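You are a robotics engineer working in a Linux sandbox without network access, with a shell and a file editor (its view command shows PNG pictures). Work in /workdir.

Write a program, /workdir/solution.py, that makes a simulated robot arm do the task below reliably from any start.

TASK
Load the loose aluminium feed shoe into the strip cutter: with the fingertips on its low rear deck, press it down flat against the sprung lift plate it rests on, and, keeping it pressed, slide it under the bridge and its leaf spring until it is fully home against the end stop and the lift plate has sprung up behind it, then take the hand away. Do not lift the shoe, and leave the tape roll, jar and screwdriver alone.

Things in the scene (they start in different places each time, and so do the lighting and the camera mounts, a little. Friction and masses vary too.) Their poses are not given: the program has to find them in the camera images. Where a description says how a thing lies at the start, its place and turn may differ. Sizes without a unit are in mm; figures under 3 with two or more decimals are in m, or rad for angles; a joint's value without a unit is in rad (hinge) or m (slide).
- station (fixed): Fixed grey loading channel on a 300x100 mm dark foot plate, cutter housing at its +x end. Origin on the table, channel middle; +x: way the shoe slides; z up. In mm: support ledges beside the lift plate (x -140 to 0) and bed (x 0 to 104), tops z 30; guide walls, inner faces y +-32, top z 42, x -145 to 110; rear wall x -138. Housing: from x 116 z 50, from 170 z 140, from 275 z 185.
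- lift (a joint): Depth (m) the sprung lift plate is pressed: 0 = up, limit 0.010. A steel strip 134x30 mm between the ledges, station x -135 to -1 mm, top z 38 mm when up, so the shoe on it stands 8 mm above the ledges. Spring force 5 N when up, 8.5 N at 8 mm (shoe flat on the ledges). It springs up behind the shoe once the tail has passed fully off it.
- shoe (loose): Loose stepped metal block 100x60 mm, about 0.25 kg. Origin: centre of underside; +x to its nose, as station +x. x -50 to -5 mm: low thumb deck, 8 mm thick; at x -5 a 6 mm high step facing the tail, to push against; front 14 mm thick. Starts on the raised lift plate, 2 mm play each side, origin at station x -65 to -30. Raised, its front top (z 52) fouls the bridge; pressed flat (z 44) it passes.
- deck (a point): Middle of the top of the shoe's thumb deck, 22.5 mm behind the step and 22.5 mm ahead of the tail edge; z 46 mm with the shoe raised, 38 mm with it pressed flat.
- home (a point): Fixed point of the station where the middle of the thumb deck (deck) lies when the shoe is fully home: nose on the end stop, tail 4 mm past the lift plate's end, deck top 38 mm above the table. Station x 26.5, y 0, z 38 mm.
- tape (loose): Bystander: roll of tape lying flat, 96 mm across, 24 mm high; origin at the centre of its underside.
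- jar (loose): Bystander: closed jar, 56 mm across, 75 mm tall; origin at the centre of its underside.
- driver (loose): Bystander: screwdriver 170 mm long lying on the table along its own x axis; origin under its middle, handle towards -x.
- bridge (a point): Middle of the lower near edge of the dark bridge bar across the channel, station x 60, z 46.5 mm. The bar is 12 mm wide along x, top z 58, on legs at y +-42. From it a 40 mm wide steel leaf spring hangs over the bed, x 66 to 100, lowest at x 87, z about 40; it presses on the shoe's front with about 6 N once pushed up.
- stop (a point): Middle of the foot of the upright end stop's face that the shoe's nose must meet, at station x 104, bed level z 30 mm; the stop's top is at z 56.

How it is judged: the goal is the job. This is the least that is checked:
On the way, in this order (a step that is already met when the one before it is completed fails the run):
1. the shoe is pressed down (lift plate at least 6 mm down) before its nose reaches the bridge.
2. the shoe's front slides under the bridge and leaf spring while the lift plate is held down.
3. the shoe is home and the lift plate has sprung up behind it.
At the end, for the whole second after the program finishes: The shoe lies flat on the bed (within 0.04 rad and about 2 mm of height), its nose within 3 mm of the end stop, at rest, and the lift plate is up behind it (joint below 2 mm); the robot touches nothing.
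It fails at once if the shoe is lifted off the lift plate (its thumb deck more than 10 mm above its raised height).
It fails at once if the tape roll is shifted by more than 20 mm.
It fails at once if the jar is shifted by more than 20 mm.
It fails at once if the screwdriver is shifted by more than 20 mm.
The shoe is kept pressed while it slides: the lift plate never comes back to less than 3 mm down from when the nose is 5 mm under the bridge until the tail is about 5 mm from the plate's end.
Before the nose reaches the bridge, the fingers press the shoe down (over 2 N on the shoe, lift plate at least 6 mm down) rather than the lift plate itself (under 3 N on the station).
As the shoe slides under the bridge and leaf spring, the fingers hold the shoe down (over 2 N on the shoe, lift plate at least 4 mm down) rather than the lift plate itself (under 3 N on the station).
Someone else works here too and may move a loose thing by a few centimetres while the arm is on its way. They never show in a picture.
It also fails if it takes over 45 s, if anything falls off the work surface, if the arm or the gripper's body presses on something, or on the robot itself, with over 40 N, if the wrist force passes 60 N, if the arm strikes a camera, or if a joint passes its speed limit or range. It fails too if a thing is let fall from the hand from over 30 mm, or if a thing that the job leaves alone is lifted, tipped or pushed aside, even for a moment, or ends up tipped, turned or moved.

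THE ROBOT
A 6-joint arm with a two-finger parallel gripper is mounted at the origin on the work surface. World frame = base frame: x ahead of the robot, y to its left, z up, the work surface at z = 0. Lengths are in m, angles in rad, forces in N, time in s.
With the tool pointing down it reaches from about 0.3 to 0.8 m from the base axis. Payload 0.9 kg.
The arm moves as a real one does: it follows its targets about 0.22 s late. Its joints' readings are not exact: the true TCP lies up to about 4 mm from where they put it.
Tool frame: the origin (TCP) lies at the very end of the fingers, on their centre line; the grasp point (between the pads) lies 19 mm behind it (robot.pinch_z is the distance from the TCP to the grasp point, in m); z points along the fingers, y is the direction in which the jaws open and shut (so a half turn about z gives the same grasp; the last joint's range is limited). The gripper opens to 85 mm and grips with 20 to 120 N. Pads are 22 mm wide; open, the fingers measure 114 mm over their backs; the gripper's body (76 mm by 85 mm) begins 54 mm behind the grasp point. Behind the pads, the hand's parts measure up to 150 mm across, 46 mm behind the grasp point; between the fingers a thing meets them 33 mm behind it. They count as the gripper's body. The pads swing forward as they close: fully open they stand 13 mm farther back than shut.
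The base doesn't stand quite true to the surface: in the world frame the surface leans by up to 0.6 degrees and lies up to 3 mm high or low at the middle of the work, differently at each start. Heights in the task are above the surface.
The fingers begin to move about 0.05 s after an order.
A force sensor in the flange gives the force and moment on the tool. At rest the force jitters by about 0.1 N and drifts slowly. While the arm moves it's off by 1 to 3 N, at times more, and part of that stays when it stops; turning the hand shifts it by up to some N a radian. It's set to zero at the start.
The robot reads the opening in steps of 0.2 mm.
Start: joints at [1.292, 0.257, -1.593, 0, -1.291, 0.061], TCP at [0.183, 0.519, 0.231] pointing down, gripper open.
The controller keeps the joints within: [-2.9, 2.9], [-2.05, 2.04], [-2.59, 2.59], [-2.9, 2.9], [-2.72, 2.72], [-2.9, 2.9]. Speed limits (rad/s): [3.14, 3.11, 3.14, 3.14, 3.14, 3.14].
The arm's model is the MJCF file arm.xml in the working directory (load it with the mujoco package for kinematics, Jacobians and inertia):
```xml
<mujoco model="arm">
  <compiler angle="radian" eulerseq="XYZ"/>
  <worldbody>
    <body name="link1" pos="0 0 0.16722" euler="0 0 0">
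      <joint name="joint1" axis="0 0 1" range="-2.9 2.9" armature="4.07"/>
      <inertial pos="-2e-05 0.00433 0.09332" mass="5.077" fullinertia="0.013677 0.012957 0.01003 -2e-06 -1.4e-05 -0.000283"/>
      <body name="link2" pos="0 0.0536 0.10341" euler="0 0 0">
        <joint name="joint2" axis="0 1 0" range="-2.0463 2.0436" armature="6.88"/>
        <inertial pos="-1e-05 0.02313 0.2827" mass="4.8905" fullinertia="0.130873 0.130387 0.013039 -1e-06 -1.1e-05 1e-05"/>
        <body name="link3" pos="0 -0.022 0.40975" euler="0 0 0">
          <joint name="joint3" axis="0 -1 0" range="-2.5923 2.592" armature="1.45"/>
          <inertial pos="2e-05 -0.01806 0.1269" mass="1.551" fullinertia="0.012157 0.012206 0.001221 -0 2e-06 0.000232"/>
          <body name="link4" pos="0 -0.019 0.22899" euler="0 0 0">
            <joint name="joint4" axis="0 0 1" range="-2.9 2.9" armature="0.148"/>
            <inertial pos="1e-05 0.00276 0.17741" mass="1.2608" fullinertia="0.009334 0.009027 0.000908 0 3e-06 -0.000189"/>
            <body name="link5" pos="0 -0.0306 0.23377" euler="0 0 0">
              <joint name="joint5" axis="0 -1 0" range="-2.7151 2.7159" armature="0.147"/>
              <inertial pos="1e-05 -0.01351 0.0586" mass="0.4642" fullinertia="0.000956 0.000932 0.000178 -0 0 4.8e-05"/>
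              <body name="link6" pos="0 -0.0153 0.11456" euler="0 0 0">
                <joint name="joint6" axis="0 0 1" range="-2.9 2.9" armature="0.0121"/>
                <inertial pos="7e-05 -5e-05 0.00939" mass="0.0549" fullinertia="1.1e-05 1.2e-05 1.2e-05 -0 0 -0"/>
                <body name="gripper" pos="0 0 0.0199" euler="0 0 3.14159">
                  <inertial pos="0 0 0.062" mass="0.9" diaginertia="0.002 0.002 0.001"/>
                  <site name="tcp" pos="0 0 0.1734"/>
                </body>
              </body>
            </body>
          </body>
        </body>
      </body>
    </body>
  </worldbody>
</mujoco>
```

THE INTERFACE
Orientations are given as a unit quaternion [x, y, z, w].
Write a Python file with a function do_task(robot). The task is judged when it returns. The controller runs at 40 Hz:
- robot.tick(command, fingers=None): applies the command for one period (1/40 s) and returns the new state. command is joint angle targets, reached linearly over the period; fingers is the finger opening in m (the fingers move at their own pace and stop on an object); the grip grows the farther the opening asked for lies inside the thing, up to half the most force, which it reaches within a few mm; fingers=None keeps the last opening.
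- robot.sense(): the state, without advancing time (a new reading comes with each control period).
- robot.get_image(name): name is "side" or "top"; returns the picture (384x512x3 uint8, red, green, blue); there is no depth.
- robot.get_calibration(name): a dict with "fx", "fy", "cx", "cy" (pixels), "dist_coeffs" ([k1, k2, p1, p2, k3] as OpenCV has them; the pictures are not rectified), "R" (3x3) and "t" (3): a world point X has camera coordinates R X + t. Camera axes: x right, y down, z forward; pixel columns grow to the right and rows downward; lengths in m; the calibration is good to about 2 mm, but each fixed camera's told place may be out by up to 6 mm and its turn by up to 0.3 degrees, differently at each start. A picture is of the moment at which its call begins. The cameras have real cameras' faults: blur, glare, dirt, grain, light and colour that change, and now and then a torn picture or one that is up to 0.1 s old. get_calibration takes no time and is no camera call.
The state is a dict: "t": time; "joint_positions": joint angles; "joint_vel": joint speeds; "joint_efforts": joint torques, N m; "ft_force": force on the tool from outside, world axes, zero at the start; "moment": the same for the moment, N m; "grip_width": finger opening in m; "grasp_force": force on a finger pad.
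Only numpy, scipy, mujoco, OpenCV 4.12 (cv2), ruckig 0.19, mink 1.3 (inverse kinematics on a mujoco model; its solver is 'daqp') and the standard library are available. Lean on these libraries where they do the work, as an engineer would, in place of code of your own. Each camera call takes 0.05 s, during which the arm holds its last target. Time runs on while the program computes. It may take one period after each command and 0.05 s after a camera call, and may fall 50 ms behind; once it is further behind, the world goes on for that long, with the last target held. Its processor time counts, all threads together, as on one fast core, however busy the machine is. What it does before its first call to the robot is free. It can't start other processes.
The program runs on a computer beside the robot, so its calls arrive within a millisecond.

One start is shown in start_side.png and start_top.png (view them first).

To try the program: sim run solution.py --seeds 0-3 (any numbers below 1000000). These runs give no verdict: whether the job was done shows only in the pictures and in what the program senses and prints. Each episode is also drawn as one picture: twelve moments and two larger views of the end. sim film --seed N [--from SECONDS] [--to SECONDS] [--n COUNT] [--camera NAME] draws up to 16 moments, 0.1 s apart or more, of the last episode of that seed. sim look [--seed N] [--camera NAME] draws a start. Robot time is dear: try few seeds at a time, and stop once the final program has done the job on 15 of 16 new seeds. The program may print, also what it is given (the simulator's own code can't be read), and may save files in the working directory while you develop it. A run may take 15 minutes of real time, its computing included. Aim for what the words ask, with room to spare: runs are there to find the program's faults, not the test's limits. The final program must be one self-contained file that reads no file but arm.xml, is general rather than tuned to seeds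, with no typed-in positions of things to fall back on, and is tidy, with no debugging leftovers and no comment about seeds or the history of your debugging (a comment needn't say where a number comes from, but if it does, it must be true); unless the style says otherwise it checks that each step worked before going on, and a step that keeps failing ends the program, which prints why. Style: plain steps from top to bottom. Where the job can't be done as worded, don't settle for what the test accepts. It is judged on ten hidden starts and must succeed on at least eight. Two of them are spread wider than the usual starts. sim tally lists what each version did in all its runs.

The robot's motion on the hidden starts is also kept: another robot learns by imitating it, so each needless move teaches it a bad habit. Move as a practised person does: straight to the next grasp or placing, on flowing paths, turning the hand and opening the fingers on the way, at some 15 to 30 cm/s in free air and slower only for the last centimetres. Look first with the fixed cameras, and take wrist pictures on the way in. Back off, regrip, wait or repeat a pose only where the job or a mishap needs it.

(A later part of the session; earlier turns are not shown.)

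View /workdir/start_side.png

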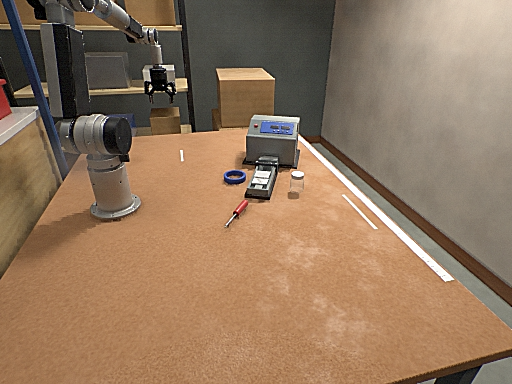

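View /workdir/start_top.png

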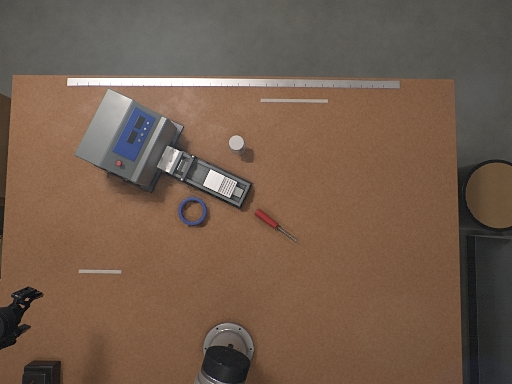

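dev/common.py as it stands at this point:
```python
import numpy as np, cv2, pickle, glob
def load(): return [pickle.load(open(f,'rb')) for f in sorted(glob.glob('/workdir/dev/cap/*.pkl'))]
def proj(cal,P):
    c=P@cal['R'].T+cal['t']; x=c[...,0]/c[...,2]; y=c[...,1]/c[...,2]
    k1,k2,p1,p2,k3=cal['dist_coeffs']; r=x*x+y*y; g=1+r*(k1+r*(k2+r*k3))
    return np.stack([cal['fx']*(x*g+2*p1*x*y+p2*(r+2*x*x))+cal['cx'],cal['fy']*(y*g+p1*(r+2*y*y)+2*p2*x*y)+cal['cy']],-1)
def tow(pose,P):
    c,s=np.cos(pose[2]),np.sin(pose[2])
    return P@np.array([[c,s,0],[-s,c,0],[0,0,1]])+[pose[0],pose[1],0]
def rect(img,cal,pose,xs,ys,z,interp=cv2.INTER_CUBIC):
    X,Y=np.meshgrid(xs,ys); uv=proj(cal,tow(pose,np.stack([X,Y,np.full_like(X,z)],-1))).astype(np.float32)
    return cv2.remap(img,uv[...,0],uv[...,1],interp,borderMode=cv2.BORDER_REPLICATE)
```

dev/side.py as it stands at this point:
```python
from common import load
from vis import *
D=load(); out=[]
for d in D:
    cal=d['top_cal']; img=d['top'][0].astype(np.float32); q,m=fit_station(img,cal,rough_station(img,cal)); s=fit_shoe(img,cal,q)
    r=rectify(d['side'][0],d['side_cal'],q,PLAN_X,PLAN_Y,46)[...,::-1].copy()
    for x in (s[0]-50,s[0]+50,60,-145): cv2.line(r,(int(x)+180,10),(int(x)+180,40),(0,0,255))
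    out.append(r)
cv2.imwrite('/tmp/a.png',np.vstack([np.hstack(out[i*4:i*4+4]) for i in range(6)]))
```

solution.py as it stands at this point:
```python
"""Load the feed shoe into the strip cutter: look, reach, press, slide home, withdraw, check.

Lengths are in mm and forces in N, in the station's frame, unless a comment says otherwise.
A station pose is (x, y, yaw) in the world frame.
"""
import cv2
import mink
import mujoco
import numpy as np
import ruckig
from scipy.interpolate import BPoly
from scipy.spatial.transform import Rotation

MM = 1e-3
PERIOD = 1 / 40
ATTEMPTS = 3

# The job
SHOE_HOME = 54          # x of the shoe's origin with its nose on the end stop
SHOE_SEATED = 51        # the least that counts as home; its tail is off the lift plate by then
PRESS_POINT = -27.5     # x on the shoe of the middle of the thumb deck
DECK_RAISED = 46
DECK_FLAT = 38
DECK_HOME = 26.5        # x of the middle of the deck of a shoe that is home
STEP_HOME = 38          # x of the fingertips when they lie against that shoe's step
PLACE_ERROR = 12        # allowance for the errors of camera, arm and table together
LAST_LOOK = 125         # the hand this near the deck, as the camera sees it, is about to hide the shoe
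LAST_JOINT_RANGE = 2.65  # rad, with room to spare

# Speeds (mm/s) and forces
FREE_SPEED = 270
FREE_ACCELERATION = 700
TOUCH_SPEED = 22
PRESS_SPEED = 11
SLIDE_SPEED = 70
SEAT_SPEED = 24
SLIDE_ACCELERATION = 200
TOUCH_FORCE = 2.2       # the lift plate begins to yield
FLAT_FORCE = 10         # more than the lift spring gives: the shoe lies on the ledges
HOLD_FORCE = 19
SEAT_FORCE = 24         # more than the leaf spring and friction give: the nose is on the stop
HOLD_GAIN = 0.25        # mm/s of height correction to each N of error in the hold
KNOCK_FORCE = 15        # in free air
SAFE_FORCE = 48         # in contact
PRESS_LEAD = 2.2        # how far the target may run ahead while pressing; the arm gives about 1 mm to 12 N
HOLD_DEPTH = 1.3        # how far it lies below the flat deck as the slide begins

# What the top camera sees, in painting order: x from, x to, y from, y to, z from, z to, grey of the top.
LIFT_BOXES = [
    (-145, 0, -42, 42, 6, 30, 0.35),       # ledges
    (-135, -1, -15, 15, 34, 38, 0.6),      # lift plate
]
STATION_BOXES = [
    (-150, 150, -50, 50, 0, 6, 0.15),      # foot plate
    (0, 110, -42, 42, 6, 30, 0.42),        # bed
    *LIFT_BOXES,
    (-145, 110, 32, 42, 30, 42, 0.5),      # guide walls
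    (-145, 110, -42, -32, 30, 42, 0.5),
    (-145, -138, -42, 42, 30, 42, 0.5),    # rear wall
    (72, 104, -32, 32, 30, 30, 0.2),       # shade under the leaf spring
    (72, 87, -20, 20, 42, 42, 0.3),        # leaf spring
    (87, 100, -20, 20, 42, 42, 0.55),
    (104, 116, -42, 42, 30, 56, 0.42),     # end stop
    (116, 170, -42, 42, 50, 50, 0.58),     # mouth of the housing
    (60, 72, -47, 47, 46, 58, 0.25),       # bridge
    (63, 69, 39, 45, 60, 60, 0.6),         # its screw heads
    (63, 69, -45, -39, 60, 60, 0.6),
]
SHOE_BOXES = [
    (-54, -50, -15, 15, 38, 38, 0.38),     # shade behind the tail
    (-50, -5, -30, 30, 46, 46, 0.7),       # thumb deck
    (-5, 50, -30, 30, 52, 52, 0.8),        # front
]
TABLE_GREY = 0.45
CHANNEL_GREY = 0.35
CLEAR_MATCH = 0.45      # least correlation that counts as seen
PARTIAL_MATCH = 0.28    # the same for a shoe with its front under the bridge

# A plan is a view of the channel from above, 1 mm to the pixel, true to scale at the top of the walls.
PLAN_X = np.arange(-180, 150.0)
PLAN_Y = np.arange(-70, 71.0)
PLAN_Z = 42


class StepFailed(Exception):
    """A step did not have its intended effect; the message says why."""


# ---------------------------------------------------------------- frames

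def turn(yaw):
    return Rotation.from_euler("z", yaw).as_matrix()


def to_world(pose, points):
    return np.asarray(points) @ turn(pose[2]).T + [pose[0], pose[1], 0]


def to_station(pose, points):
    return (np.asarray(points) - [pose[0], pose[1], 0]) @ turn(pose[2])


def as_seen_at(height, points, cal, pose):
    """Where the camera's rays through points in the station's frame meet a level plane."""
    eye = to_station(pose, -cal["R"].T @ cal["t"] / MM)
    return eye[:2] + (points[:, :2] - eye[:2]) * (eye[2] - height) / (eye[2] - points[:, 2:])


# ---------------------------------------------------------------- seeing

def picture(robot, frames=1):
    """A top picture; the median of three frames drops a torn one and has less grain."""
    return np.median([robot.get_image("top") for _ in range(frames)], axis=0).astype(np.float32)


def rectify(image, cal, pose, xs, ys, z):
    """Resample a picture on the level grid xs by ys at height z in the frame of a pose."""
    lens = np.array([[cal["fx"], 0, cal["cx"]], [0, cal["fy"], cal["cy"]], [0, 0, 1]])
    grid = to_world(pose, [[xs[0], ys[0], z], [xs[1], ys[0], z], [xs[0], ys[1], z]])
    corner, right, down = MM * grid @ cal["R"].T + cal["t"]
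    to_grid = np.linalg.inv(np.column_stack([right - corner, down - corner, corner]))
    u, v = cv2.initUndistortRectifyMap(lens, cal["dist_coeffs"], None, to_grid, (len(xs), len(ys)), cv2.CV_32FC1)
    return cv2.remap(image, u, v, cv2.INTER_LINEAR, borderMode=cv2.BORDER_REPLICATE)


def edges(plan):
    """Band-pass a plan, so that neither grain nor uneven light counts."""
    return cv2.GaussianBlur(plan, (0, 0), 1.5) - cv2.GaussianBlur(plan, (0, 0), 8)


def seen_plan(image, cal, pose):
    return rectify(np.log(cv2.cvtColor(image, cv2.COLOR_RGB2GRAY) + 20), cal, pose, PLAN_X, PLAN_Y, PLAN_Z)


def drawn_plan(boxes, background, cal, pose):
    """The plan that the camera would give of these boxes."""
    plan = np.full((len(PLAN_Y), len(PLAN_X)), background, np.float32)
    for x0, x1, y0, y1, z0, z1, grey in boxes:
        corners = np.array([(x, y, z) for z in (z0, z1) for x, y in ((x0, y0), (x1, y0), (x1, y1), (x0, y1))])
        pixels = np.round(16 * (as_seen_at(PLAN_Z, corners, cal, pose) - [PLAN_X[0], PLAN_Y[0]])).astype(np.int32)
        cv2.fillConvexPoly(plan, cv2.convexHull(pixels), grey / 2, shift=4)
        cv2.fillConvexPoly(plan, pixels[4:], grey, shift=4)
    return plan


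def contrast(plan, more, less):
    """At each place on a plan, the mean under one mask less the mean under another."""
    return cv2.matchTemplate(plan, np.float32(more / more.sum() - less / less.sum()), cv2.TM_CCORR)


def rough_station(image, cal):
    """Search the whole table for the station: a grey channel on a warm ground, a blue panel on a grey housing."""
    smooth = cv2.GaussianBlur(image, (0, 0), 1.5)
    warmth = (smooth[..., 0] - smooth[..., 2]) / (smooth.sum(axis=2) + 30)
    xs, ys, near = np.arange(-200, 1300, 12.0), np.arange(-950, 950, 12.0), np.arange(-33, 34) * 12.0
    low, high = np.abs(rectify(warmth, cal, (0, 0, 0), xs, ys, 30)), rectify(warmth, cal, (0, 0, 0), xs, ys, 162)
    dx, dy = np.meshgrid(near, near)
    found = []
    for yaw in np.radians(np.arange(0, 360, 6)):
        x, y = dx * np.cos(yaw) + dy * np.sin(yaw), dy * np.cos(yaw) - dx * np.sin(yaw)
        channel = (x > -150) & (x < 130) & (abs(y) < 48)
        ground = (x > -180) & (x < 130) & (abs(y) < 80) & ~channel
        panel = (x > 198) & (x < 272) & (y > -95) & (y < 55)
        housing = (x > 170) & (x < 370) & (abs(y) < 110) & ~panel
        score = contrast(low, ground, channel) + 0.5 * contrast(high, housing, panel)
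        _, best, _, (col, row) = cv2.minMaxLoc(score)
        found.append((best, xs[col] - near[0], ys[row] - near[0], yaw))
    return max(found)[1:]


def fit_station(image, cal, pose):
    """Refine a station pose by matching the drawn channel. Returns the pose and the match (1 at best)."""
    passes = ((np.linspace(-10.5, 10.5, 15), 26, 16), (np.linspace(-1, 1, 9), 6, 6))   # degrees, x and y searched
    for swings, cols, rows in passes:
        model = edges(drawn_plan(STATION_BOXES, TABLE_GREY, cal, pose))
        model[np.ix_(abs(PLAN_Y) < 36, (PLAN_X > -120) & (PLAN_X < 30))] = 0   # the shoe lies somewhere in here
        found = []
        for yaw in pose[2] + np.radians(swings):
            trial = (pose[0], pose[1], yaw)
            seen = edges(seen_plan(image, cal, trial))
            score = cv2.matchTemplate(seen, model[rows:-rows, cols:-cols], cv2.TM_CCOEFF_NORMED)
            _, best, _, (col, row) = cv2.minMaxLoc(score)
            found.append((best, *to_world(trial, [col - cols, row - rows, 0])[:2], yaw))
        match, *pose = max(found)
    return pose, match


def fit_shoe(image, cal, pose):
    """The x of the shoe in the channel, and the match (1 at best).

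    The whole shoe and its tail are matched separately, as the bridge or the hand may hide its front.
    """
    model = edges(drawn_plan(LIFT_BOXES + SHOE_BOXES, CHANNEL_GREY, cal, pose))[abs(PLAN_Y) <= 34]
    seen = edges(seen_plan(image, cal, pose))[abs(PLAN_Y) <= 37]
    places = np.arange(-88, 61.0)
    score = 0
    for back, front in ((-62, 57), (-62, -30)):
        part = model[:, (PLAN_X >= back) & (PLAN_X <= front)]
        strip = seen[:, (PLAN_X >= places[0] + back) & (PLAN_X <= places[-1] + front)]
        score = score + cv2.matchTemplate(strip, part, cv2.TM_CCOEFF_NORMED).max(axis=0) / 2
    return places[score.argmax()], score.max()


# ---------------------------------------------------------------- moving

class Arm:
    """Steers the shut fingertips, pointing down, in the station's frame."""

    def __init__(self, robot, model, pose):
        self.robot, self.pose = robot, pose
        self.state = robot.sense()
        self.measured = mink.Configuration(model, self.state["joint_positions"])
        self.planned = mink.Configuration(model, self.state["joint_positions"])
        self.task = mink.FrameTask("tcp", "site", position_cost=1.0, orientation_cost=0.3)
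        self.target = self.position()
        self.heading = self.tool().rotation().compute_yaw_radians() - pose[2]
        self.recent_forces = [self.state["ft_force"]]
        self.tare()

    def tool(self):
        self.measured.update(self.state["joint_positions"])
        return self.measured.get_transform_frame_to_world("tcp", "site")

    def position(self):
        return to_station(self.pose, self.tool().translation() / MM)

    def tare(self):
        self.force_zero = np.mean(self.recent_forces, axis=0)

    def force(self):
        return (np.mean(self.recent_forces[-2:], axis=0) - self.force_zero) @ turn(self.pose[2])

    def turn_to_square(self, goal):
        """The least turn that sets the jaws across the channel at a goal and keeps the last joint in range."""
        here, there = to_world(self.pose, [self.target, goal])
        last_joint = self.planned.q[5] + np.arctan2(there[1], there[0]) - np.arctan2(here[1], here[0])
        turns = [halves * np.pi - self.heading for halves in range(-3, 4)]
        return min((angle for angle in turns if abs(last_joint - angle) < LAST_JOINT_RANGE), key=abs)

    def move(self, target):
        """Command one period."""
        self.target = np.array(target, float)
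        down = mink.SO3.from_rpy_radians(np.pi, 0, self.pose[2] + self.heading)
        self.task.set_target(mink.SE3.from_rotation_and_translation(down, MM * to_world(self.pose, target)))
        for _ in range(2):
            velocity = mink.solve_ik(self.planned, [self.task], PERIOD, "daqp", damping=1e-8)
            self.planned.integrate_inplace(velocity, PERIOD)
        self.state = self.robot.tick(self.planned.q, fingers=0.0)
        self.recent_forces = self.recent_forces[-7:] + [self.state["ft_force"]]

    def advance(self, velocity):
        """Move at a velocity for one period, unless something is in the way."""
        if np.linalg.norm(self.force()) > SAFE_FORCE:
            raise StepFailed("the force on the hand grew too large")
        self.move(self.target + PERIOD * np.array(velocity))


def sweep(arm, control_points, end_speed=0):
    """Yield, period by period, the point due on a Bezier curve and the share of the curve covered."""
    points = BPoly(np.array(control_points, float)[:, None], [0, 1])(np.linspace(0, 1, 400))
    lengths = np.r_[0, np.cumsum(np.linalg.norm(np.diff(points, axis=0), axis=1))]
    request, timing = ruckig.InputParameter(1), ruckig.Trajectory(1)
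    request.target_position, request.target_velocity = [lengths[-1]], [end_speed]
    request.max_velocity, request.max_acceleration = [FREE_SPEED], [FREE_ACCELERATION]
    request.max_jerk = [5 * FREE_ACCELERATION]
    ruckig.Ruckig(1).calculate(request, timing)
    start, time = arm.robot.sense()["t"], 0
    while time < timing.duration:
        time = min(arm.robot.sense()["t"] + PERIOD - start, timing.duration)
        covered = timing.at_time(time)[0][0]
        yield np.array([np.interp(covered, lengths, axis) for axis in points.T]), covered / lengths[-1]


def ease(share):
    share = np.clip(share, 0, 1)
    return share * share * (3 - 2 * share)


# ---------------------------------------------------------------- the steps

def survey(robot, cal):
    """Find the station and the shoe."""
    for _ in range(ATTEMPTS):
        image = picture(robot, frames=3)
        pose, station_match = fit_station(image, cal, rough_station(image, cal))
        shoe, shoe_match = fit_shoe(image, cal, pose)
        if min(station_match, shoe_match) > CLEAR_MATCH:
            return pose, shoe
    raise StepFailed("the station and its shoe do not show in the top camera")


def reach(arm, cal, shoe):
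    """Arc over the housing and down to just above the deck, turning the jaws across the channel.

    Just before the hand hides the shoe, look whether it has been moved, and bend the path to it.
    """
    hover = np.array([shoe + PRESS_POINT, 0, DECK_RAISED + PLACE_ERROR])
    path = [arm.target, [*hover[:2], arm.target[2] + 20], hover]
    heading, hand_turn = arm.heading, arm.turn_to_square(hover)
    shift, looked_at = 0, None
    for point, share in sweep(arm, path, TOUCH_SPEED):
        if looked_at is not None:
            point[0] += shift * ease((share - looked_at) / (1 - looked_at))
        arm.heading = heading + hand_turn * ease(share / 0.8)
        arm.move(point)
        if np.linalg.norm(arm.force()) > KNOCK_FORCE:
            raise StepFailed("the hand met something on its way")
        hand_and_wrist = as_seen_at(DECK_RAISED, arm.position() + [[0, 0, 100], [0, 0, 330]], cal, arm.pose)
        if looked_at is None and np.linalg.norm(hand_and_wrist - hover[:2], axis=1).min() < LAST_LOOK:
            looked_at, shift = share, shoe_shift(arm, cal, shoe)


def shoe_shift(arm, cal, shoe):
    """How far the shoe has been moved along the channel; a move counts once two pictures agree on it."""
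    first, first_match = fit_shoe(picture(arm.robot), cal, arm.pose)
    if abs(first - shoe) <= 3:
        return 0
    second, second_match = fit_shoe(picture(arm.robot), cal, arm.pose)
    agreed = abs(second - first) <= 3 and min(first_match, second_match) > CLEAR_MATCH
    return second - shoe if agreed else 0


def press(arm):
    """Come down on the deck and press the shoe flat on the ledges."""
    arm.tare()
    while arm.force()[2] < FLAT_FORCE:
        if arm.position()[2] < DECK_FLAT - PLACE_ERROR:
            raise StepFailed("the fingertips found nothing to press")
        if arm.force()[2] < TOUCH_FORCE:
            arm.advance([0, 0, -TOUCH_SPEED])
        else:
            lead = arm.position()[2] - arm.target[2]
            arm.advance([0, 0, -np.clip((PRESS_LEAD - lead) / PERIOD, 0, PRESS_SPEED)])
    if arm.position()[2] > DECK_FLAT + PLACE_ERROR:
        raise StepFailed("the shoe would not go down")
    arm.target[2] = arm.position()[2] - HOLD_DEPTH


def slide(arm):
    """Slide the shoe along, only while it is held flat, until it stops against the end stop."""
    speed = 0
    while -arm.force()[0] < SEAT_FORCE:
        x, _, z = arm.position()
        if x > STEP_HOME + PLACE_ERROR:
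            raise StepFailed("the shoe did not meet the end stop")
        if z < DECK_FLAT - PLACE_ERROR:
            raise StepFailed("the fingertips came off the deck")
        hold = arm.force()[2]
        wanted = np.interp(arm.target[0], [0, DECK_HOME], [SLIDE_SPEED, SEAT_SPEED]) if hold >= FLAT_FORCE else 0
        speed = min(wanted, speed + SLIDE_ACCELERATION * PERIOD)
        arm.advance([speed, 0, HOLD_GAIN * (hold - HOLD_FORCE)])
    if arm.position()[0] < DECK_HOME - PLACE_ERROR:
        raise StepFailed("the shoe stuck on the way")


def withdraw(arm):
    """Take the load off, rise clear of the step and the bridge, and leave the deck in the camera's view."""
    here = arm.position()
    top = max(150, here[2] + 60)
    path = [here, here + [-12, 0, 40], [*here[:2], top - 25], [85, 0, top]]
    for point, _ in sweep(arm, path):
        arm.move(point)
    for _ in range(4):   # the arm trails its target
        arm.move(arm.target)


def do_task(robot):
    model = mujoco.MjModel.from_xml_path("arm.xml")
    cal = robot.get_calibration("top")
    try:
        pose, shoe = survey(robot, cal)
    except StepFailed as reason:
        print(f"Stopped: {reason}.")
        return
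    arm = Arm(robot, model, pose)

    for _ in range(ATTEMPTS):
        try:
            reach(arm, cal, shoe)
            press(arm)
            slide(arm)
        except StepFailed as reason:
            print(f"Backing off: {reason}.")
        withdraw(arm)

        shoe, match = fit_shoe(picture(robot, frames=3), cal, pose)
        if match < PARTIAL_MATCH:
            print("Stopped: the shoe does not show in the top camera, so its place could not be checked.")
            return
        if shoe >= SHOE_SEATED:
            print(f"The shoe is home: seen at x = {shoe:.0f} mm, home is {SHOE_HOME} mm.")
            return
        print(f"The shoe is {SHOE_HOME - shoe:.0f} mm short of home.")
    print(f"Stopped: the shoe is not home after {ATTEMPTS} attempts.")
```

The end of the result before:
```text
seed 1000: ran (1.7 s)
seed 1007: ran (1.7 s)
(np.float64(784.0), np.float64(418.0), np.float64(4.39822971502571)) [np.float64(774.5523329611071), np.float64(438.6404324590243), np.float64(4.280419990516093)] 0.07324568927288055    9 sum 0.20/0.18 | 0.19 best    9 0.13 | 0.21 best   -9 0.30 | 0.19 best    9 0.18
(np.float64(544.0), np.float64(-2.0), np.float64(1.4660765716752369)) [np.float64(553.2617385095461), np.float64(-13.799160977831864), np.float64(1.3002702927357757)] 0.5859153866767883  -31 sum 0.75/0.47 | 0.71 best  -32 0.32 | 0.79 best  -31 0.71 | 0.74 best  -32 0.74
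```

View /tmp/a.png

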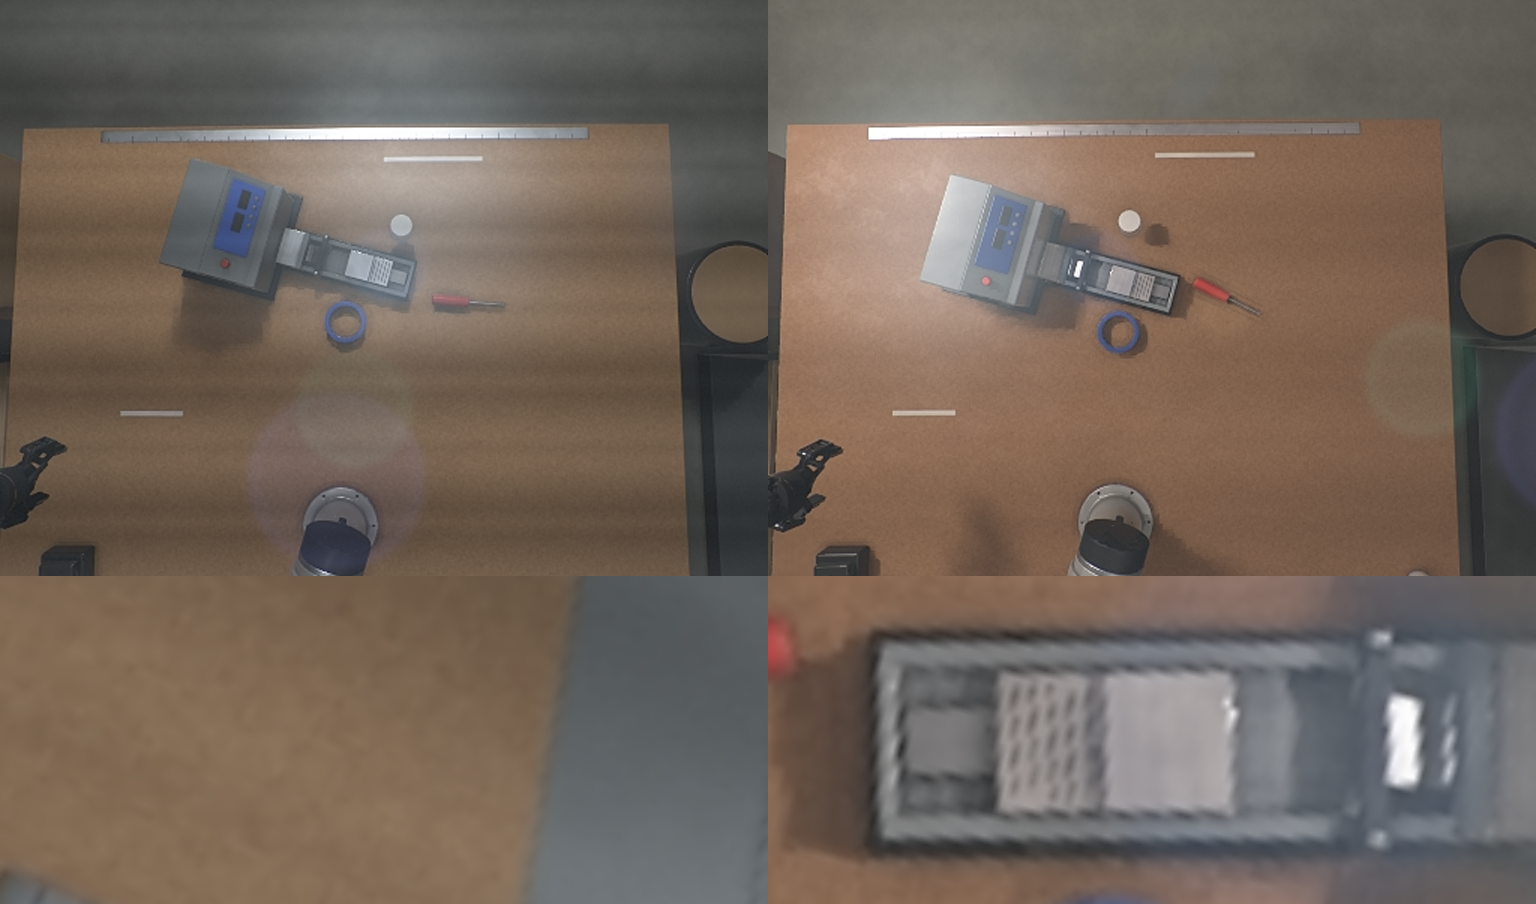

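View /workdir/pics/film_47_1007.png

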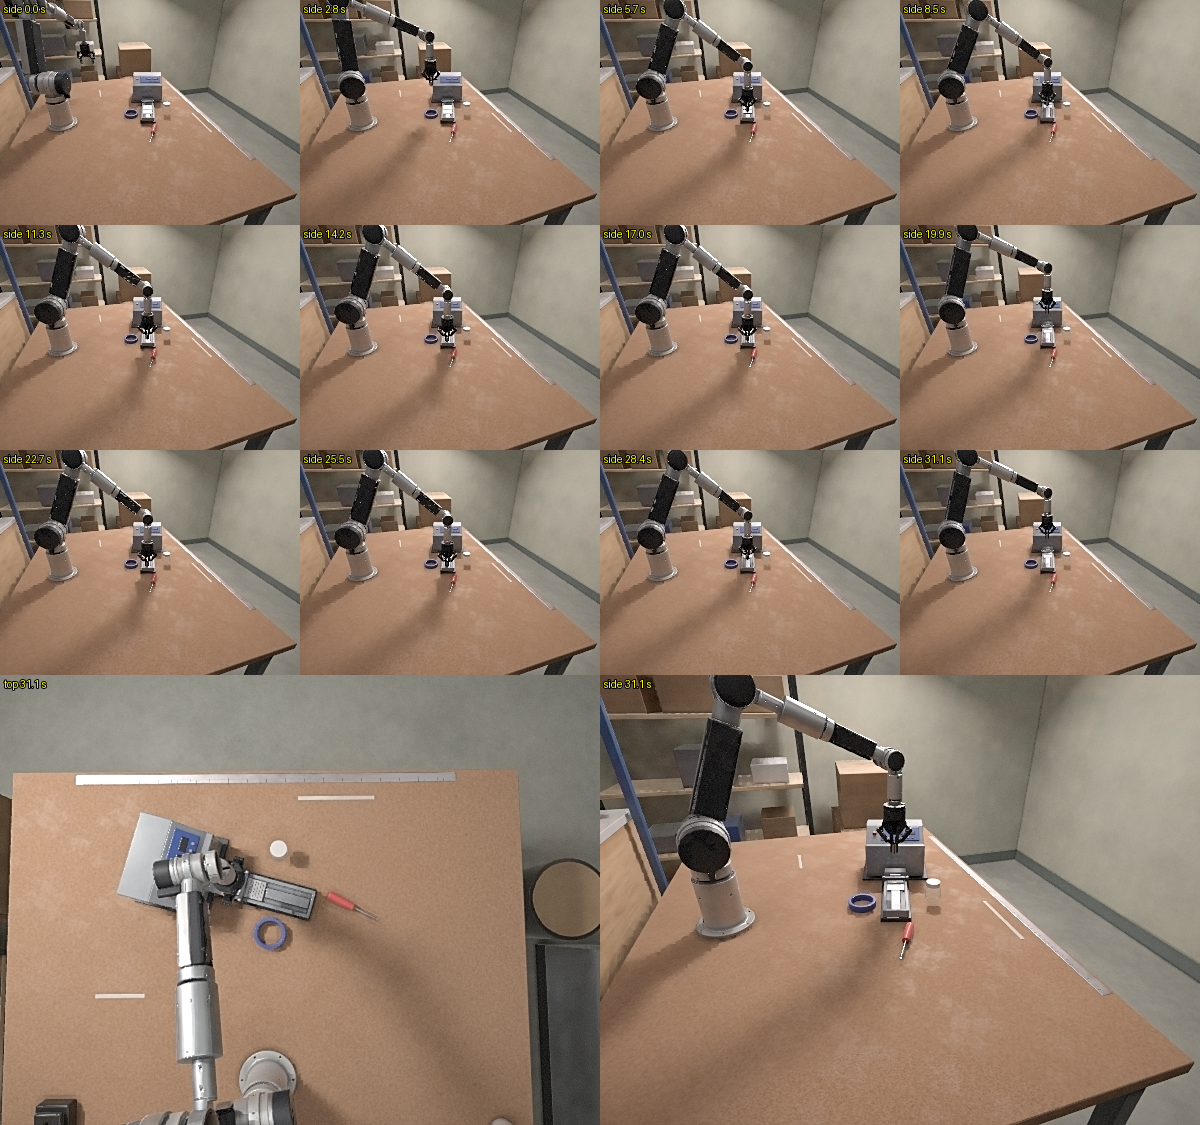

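```bash
cd /workdir; mkdir -p dev/looks; time (for s in $(seq 2000 2199); do p=$(sim look --seed $s --camera top | awk '{print $2}'); mv $p dev/looks/$s.png; done); ls dev/looks | wc -l
```

```text
200

real	9m32.985s
user	0m8.850s
sys	0m2.439s
```

```bash
cd /workdir; cp solution.py dev/old_solution.py; python - <<'E'
s=open('solution.py').read()
a=s.index('def contrast('); b=s.index('def fit_shoe(')
s=s[:a]+'''def contrast(plan, more, less):
    """At each place on a plan, how far the mean under one mask exceeds the mean under another."""
    return cv2.matchTemplate(plan, np.float32(more / more.sum() - less / less.sum()), cv2.TM_CCORR).clip(0)


def search_by_colour(image, cal, around, span, step, swings):
    """Search around a pose for a grey channel on warm ground together with a blue panel on a grey housing."""
    smooth = cv2.GaussianBlur(image, (0, 0), 1)
    warmth = (smooth[..., 0] - smooth[..., 2]) / (smooth.sum(axis=2) + 30)
    near = np.arange(-(312 // step), 312 // step + 1) * step
    grid = np.arange(near[0] - span, near[-1] + span + 1, step)
    low, high = (rectify(warmth, cal, around, grid, grid, z) for z in (25, 162))
    dx, dy = np.meshgrid(near, near)
    found = []
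    for swing in np.radians(swings):
        x, y = dx * np.cos(swing) + dy * np.sin(swing), dy * np.cos(swing) - dx * np.sin(swing)
        channel = (x > -150) & (x < 110) & (abs(y) < 48)
        ground = (x > -172) & (x < 110) & (abs(y) < 70) & ~channel
        panel = (x > 198) & (x < 272) & (y > -95) & (y < 55)
        housing = (x > 176) & (x < 294) & (y > -108) & (y < 68) & ~panel
        score = contrast(np.abs(low), ground, channel) * contrast(high, housing, panel)
        _, best, _, (col, row) = cv2.minMaxLoc(score)
        found.append((best, *to_world(around, [grid[col] - near[0], grid[row] - near[0], 0])[:2], around[2] + swing))
    return max(found)[1:]


def fit_station(image, cal):
    """The station's pose and its match (1 at best): found by colour, then refined on the channel's edges."""
    pose = search_by_colour(image, cal, (0, 0, 0), span=900, step=12, swings=np.arange(0, 360, 6))
    pose = search_by_colour(image, cal, pose, span=30, step=3, swings=np.arange(-12, 13, 1.5))
    model = edges(drawn_plan(STATION_BOXES, TABLE_GREY, cal, pose))
    model[np.ix_(abs(PLAN_Y) < 36, (PLAN_X > -120) & (PLAN_X < 30))] = 0   # the shoe lies somewhere in here
    cols, rows = 6, 8
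    found = []
    for swing in np.radians(np.arange(-3, 3.1, 0.375)):
        trial = (pose[0], pose[1], pose[2] + swing)
        seen = edges(seen_plan(image, cal, trial))
        score = cv2.matchTemplate(seen, model[rows:-rows, cols:-cols], cv2.TM_CCOEFF_NORMED)
        _, best, _, (col, row) = cv2.minMaxLoc(score)
        found.append((best, *to_world(trial, [col - cols, row - rows, 0])[:2], trial[2]))
    match, *pose = max(found)
    return pose, match


'''+s[b:]
s=s.replace("fit_station(image, cal, rough_station(image, cal))","fit_station(image, cal)")
open('solution.py','w').write(s)
E
cat > dev/big.py <<'E'
import sys,glob,time,pickle; sys.path.insert(0,'/workdir')
import solution as S, numpy as np, cv2, sc
from common import load
from scipy.spatial.transform import Rotation as Ro
from multiprocessing import Pool
cv2.setNumThreads(1)
D=load(); cal0=dict(D[0]['top_cal']); cal0['R']=Ro.from_matrix([d['top_cal']['R'] for d in D]).mean().as_matrix(); cal0['t']=np.mean([d['top_cal']['t'] for d in D],0)
cases=[(f'c{i}',d['top'][0],d['top_cal']) for i,d in enumerate(D)]+[(f[-8:-4],cv2.imread(f)[...,::-1],cal0) for f in sorted(glob.glob('looks/*.png'))]
_s=S.search_by_colour; tr=[]
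def w(*a,**k): r=_s(*a,**k); tr.append(r); return r
S.search_by_colour=w
def one(c):
    n,im,cal=c; img=im.astype(np.float32); tr.clear(); t=time.process_time(); q,m=S.fit_station(img,cal); t=time.process_time()-t
    s,sm=S.fit_shoe(img,cal,q); rv=float(sc.sc(img,cal,q)[14:18])
    dd=[np.r_[S.to_station(q,[p[0],p[1],0])[:2],np.degrees(p[2]-q[2])] for p in tr]
    r=S.rectify(im,cal,q,S.PLAN_X,S.PLAN_Y[10:-10],42)[...,::-1].copy()
    for x in (s-50,s+50,60,-145): cv2.line(r,(int(x)+180,0),(int(x)+180,25),(0,0,255))
    cv2.putText(r,n,(0,118),0,.4,(0,255,0))
    return np.r_[q[0],q[1],np.degrees(q[2]),m,s,sm,sm-rv,dd[0],dd[1],t],r
if __name__=='__main__':
    R=Pool(4).map(one,cases); A=np.array([r[0] for r in R]); np.set_printoptions(suppress=True,precision=2,linewidth=200)
    print('x y yaw match shoe smatch margin | coarse dx dy dyaw | medium dx dy dyaw | t')
    for p in (0,2,50,98,100): print(p,np.percentile(A,p,axis=0))
    bad=np.argsort(-np.maximum.reduce([(0.75-A[:,3])/.15,(0.75-A[:,5])/.15,abs(A[:,10])/4,abs(A[:,11])/5,abs(A[:,12])/2,(abs(A[:,4]+47.5)-15)/3]))[:28]
    for i in bad: print(cases[i][0],A[i])
    cv2.imwrite('/tmp/a.png',np.vstack([np.hstack([R[i][1] for i in bad[k*4:k*4+4]]) for k in range(7)]))
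E
cd dev; python big.py
```

View /tmp/a.png

```text
x y yaw match shoe smatch margin | coarse dx dy dyaw | medium dx dy dyaw | t
0 [-219.81 -866.27    1.5     0.03  -80.      0.17   -0.     -8.96  -17.     -5.25   -6.     -8.     -3.      0.19]
2 [ 242.64 -181.77   64.69    0.18  -65.5     0.41    0.16   -7.     -9.14   -4.12   -4.     -6.     -3.      0.2 ]
50 [551.91 -35.8   88.69   0.71 -48.     0.77   0.34   0.9   -1.02  -0.75   0.     0.    -0.38   0.22]
98 [685.71 148.35 115.69   0.8  -30.     0.85   0.45   9.6    7.99   3.38   6.     2.     1.5    0.35]
100 [715.97 846.16 348.     0.82  48.     0.86   0.48  12.98  11.86   5.25   6.     8.     3.     0.36]
2013 [-62.37  -7.02 175.5    0.11  48.     0.49   0.24  -2.76   4.77   4.5   -0.     8.     3.     0.22]
2133 [-219.81  -23.11    1.5     0.18  -80.      0.33   -0.      3.47  -12.98    4.5     3.     -7.      3.      0.33]
2002 [ 63.73 839.59  85.88   0.03 -66.     0.3    0.15  12.98  -7.35   4.12   4.    -8.     2.63   0.35]
c24 [-208.54   69.9   348.      0.05  -28.      0.17    0.01    4.      3.      0.     -2.     -6.      3.      0.31]
2148 [ 628.95 -866.27  177.      0.05  -60.      0.29    0.14    5.69  -13.99   -3.      6.     -8.     -3.      0.22]
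2114 [ 66.88 846.16  88.88   0.19 -66.     0.18   0.13   6.18 -17.     1.12   6.    -8.    -0.38   0.25]
2006 [715.97  43.74  81.     0.43 -66.     0.8    0.23   4.83  -3.31  -3.    -1.    -0.     0.     0.21]
2048 [638.03 137.28 114.     0.5  -31.     0.84   0.41  -4.     4.     0.    -1.     1.    -1.5    0.22]
2003 [564.12 110.18 115.13   0.51 -31.     0.86   0.48   8.94  -4.06  -1.13   6.    -1.     0.38   0.34]
2088 [608.57 -77.63 103.5    0.7  -48.     0.71   0.37  -7.    -1.84  -1.5   -1.    -2.    -3.     0.3 ]
2059 [627.47  10.94 109.5    0.68 -38.     0.74   0.36   2.16   2.92  -1.5   -1.    -3.    -3.     0.35]
2036 [605.95 -78.65  79.5    0.7  -48.     0.74   0.38  -4.16  -6.92  -1.5   -1.    -1.    -3.     0.22]
2187 [ 519.44 -129.37   67.5     0.68  -38.      0.73    0.37    0.84   -8.92   -1.5     4.     -3.     -3.      0.21]
2068 [497.91 -99.85  66.     0.65 -60.     0.85   0.42   6.    -4.     0.     3.    -4.    -3.     0.22]
2025 [636.67  62.83 106.12   0.58 -30.     0.77   0.25   9.    -1.9    1.88   6.    -2.    -1.12   0.25]
2181 [575.79 122.96  94.5    0.64 -57.     0.77   0.29   9.    -0.92   1.5    6.    -1.     0.     0.22]
2023 [602.88 -87.    88.88   0.65 -41.     0.79   0.39   3.18  -9.06   1.12   6.    -0.    -0.38   0.24]
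2151 [591.21  98.09  79.88   0.6  -63.     0.82   0.25   9.19   4.9   -1.87   6.    -1.    -0.38   0.27]
2176 [565.33  60.07  96.75   0.68 -48.     0.81   0.37  12.    -0.08  -0.75   6.    -0.     0.75   0.33]
2112 [437.46  36.55  98.25   0.62 -61.     0.81   0.29  12.11   3.76  -2.25   6.     1.    -0.75   0.2 ]
2012 [513.61 -44.43  78.75   0.72 -35.     0.65   0.29  -3.04  -3.04  -0.75  -6.    -0.    -0.75   0.2 ]
2039 [457.78 114.27 107.25   0.77 -55.     0.78   0.32   6.    -0.     0.75   6.    -0.    -0.75   0.22]
2050 [526.05 -59.07  64.5    0.72 -52.     0.79   0.36   0.    -2.16   1.5    6.    -2.     0.     0.21]
2121 [556.19   0.24  63.75   0.67 -59.     0.85   0.41   3.24  -7.11   2.25   6.    -1.    -0.75   0.21]
2156 [676.34  92.15 107.25   0.54 -59.     0.79   0.31   4.96   3.     0.75   5.     0.    -0.75   0.22]
2165 [ 544.26 -171.56   76.12    0.76  -34.      0.75    0.33    2.43    4.98   -4.12    2.     -1.     -2.63    0.21]
2124 [ 642.15 -164.21   94.12    0.78  -45.      0.71    0.43   -4.2    -5.56   -4.12    2.     -3.     -2.63    0.32]
2045 [ 649.01 -134.86   96.75    0.55  -32.      0.74    0.34   -8.96    2.08   -0.75   -3.     -1.     -0.75    0.21]
```

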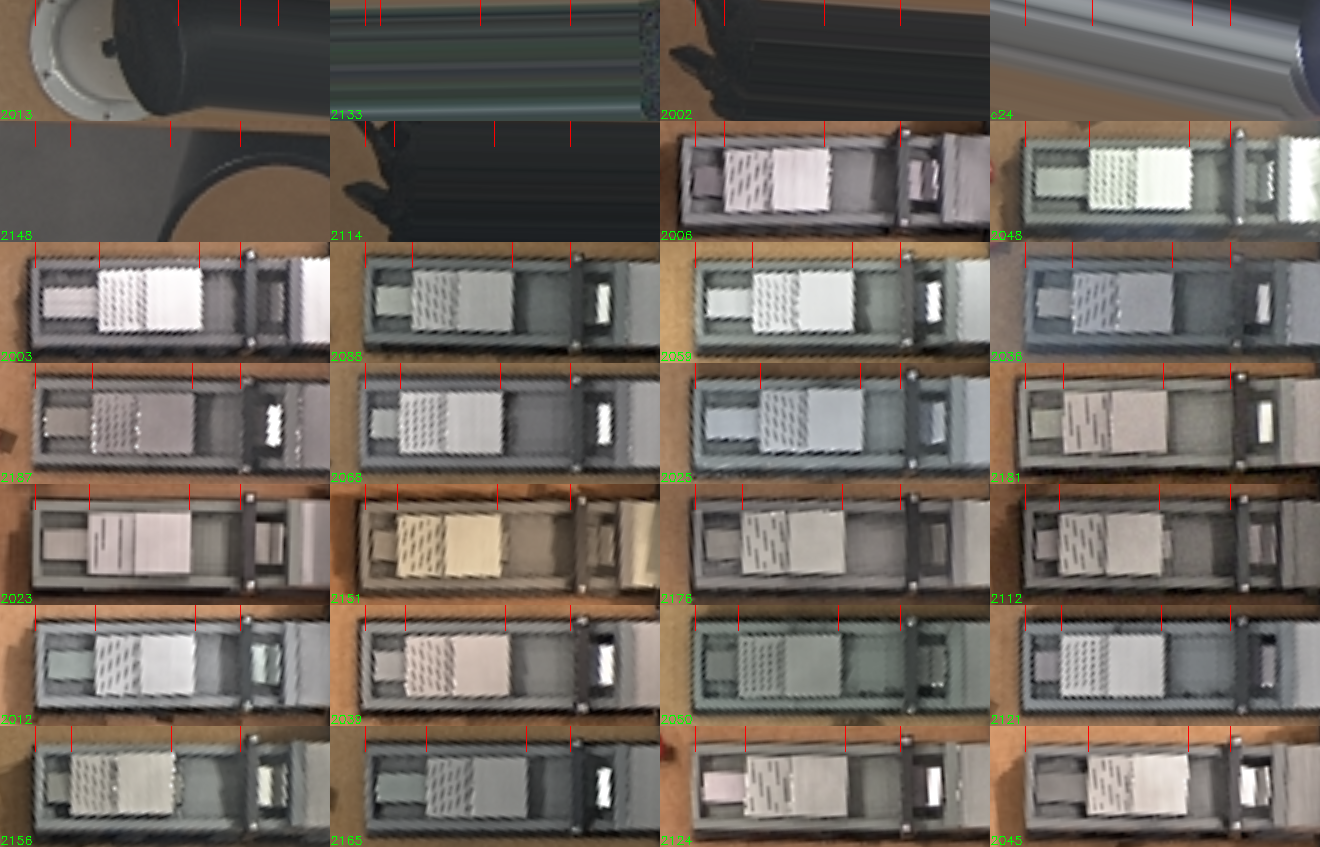

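```bash
cd /workdir; python - <<'E'
s=open('solution.py').read()
def rep(a,b):
    global s
    assert s.count(a)==1,a
    s=s.replace(a,b)
a=s.index('def search_by_colour('); b=s.index('def fit_station(')
s=s[:a]+'''def search_by_colour(image, cal, around, span, step, swings):
    """The pose near a given one, and in reach, with a grey channel on warm ground and a blue panel on grey."""
    smooth = cv2.GaussianBlur(image, (0, 0), 1)
    warmth = (smooth[..., 0] - smooth[..., 2]) / (smooth.sum(axis=2) + 30)
    shifts, near, grid = (np.arange(-half, half + 1, step) for half in (span, 312, span + 312))
    low, high = (rectify(warmth, cal, around, grid, grid, z) for z in (25, 162))
    origins = to_world(around, np.dstack(np.meshgrid(shifts, shifts, 0)))
    distance = np.linalg.norm(origins, axis=2)
    in_reach = (distance > REACH[0]) & (distance < REACH[1])
    dx, dy = np.meshgrid(near, near)
    found = []
    for swing in np.radians(swings):
        x, y = dx * np.cos(swing) + dy * np.sin(swing), dy * np.cos(swing) - dx * np.sin(swing)
        channel = (x > -150) & (x < 110) & (abs(y) < 48)
        ground = (x > -172) & (x < 110) & (abs(y) < 70) & ~channel
        panel = (x > 198) & (x < 272) & (y > -95) & (y < 55)
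        housing = (x > 176) & (x < 294) & (y > -108) & (y < 68) & ~panel
        score = in_reach * contrast(np.abs(low), ground, channel) * contrast(high, housing, panel)
        _, best, _, (col, row) = cv2.minMaxLoc(score)
        found.append((best, *origins[row, col, :2], around[2] + swing))
    return max(found)[1:]


'''+s[b:]
rep("span=900","span=840")
rep("cols, rows = 6, 8","cols, rows = 6, 10")
rep("np.arange(-3, 3.1, 0.375)","np.linspace(-5, 5, 21)")
rep("LAST_LOOK =","REACH = (300, 830)      # from the base axis\nLAST_LOOK =")
rep('''CLEAR_MATCH = 0.45      # least correlation that counts as seen
PARTIAL_MATCH = 0.28    # the same for a shoe with its front under the bridge
''','''STATION_MATCH = 0.35    # least correlation that counts as seen
SHOE_MATCH = 0.45
COVERED_MATCH = 0.28    # the same for a shoe with its front under the bridge
''')
rep("if min(station_match, shoe_match) > CLEAR_MATCH:","if match > STATION_MATCH and shoe is not None:")
rep("pose, station_match = fit_station","pose, match = fit_station")
rep("shoe, shoe_match = fit_shoe","shoe = fit_shoe")
rep('"""The x of the shoe in the channel, and the match (1 at best).','"""The x of the shoe in the channel, or None if it does not show clearly.')
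rep("    return places[score.argmax()], score.max()","    shoe = places[score.argmax()]\n    return shoe if score.max() > (COVERED_MATCH if shoe > SHOE_AT_BRIDGE else SHOE_MATCH) else None")
rep("SHOE_SEATED =","SHOE_AT_BRIDGE = 10     # the same with its nose at the bridge\nSHOE_SEATED =")
a=s.index('    first, first_match'); b=s.index('def press(')
s=s[:a]+'''    first = fit_shoe(picture(arm.robot), cal, arm.pose)
    if first is not None and abs(first - shoe) <= 3:
        return 0
    second = fit_shoe(picture(arm.robot), cal, arm.pose)
    if first is None or second is None or abs(second - first) > 3 or second > SHOE_AT_BRIDGE:
        return 0
    return second - shoe


'''+s[b:]
rep('''        shoe, match = fit_shoe(picture(robot, frames=3), cal, pose)
        if match < PARTIAL_MATCH:''','''        shoe = fit_shoe(picture(robot, frames=3), cal, pose)
        if shoe is None:''')
open('solution.py','w').write(s)
m=open('dev/big.py').read()
m=m.replace("s,sm=S.fit_shoe(img,cal,q); rv=float(sc.sc(img,cal,q)[14:18])","o=sc.sc(img,cal,q); s,sm,rv=float(o[:4]),float(o[9:13]),float(o[14:18])")
m=m.replace("    r=S.rectify(im,","""    S.REACH=(300,830); allf=[]; _ml=cv2.minMaxLoc
    def ml(a): allf.append(a.copy()); return _ml(a)
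    cv2.minMaxLoc=ml; _s(img,cal,(0,0,0),840,12,np.arange(0,360,6)); cv2.minMaxLoc=_ml
    B=np.array(allf); k=np.unravel_index(B.argmax(),B.shape); b=B.max()
    for da in range(-3,4): B[(k[0]+da)%60,max(k[1]-6,0):k[1]+7,max(k[2]-6,0):k[2]+7]=0
    t=B.max()/b
    r=S.rectify(im,""")
m=m.replace("[(0.75-A[:,3])/.15,","[A[:,13]/.3,(0.75-A[:,3])/.15,").replace("    bad=","    print('calibrated',np.percentile(A[:len(D)],0,axis=0),np.percentile(A[:len(D)],100,axis=0),A[len(D)-2:len(D)],sep='\\n')\n    bad=")
open('dev/big.py','w').write(m)
E
cd dev; python big.py
```

View /tmp/a.png

```text
x y yaw match shoe smatch margin | coarse dx dy dyaw | medium dx dy dyaw | t
0 [-821.42 -204.89    2.5     0.02  -88.      0.09    0.     -9.94  -10.03   -5.5    -6.     -6.     -5.      0.2 ]
2 [-247.75 -176.08   64.5     0.06  -65.      0.31    0.02   -7.82   -8.84   -4.     -4.5    -3.     -3.75    0.22]
50 [551.84 -32.71  89.     0.71 -48.     0.77   0.33   0.82  -1.04  -1.     0.     0.    -0.5    0.32]
98 [685.72 362.83 229.75   0.8  -29.     0.85   0.45   9.12   7.99   3.5    6.     4.     1.25   0.93]
100 [715.97 631.43 357.5    0.82  43.     0.86   0.48  12.1   11.86   9.5    6.     8.     5.     1.  ]
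calibrated
[-821.42 -123.     65.      0.05  -88.      0.35    0.01   -7.84   -8.99   -4.     -3.     -6.     -5.      0.22]
[692.86 166.57 357.5    0.81 -30.     0.83   0.42   5.86   7.     2.     6.     1.     1.5    1.  ]
[[-821.42   69.24  357.5     0.05  -88.      0.35    0.01    5.82   -8.99   -3.5     6.     -6.     -5.      1.  ]
 [ 555.97   -1.78   74.5     0.58  -44.      0.75    0.28    3.86   -7.26   -2.5    -2.     -4.     -1.      0.87]]
2148 [-240.07  581.85  344.5     0.04   43.      0.09    0.02   -9.94   -8.83    9.5    -6.      4.      5.      0.86]
2114 [-267.43  631.43  351.      0.03   27.      0.27    0.02   -7.31   -8.68   -3.     -1.     -3.     -4.5     0.89]
2013 [-259.73  617.62  344.5     0.03   17.      0.1     0.     -5.82    5.01    3.5    -6.      8.      2.      0.92]
2002 [-255.43  611.76  343.5     0.02    7.      0.13    0.01   -8.28   -2.21    4.5    -6.      7.      3.      0.98]
c24 [-821.42   69.24  357.5     0.05  -88.      0.35    0.01    5.82   -8.99   -3.5     6.     -6.     -5.      1.  ]
2133 [-276.78  559.09    2.5     0.07  -87.      0.19    0.      1.      4.87   -2.5    -2.      5.     -4.      0.97]
2088 [608.57 -77.66 104.5    0.76 -48.     0.73   0.4   -6.99  -1.74  -2.5   -1.    -2.    -4.     0.94]
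2124 [ 642.15 -164.2    94.      0.77  -45.      0.71    0.43   -4.19   -5.57   -4.      2.     -3.     -2.5     0.94]
2195 [635.32 -20.97  72.5    0.75 -51.     0.78   0.43  -2.68  -1.56   5.5    3.     2.     1.     0.88]
c25 [555.97  -1.78  74.5    0.58 -44.     0.75   0.28   3.86  -7.26  -2.5   -2.    -4.    -1.     0.87]
2036 [605.94 -78.66  80.     0.71 -48.     0.75   0.39  -4.21  -6.89  -2.    -1.    -1.    -3.5    0.86]
2187 [ 519.48 -129.44   68.5     0.79  -38.      0.74    0.38    0.74   -8.86   -2.5     4.     -3.     -4.      0.76]
2181 [575.79 122.96  94.5    0.65 -57.     0.77   0.29   9.    -0.92   1.5    6.    -1.     0.     0.76]
2155 [ 501.8  -155.67  107.5     0.79  -54.      0.83    0.46   -0.97   -2.      0.5    -1.      1.      0.5     0.73]
2160 [674.87 -83.87  68.5    0.7  -43.     0.75   0.36  -1.17   2.63   3.5    5.     0.     0.5    0.7 ]
2102 [591.12  16.74 101.5    0.77 -52.     0.66   0.35  -4.03   4.     0.5   -4.     1.    -1.     0.69]
2100 [437.54 -18.54  93.5    0.6  -62.     0.79   0.34   6.87   5.13   2.5    4.     2.    -0.5    0.67]
2068 [497.91 -99.85  66.     0.65 -60.     0.85   0.42   6.    -4.     0.     3.    -4.    -3.     0.67]
2006 [715.97  43.74  81.     0.42 -66.     0.8    0.23   4.83  -3.31  -3.    -1.    -0.     0.     0.44]
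2165 [ 544.25 -171.55   76.      0.76  -34.      0.75    0.33    2.42    4.99   -4.      2.     -1.     -2.5     0.65]
2083 [551.82  70.77  80.5    0.68 -58.     0.84   0.34  -0.74  11.86  -2.5   -4.     6.    -1.     0.63]
2194 [521.67  -9.21  67.5    0.74 -58.     0.79   0.36  -0.16  -6.92  -1.5    3.    -1.     0.     0.58]
2076 [611.38  30.31 113.     0.69 -29.     0.68   0.3   -6.05   1.89   1.    -0.    -1.    -2.     0.57]
2074 [554.8  -84.3   87.5    0.73 -39.     0.77   0.39   0.18   2.81  -3.5   -3.     0.     1.     0.57]
2120 [615.46 138.79 106.     0.58 -59.     0.78   0.31  -5.57   5.19  -4.    -3.    -1.    -2.5    0.56]
2048 [638.03 137.28 114.     0.51 -31.     0.84   0.41  -4.     4.     0.    -1.     1.    -1.5    0.53]
2039 [457.75 114.26 107.     0.77 -55.     0.78   0.32   6.     0.     1.     6.     0.    -0.5    0.53]
2059 [627.47  10.94 109.5    0.68 -38.     0.74   0.36   2.16   2.92  -1.5   -1.    -3.    -3.     0.52]
```

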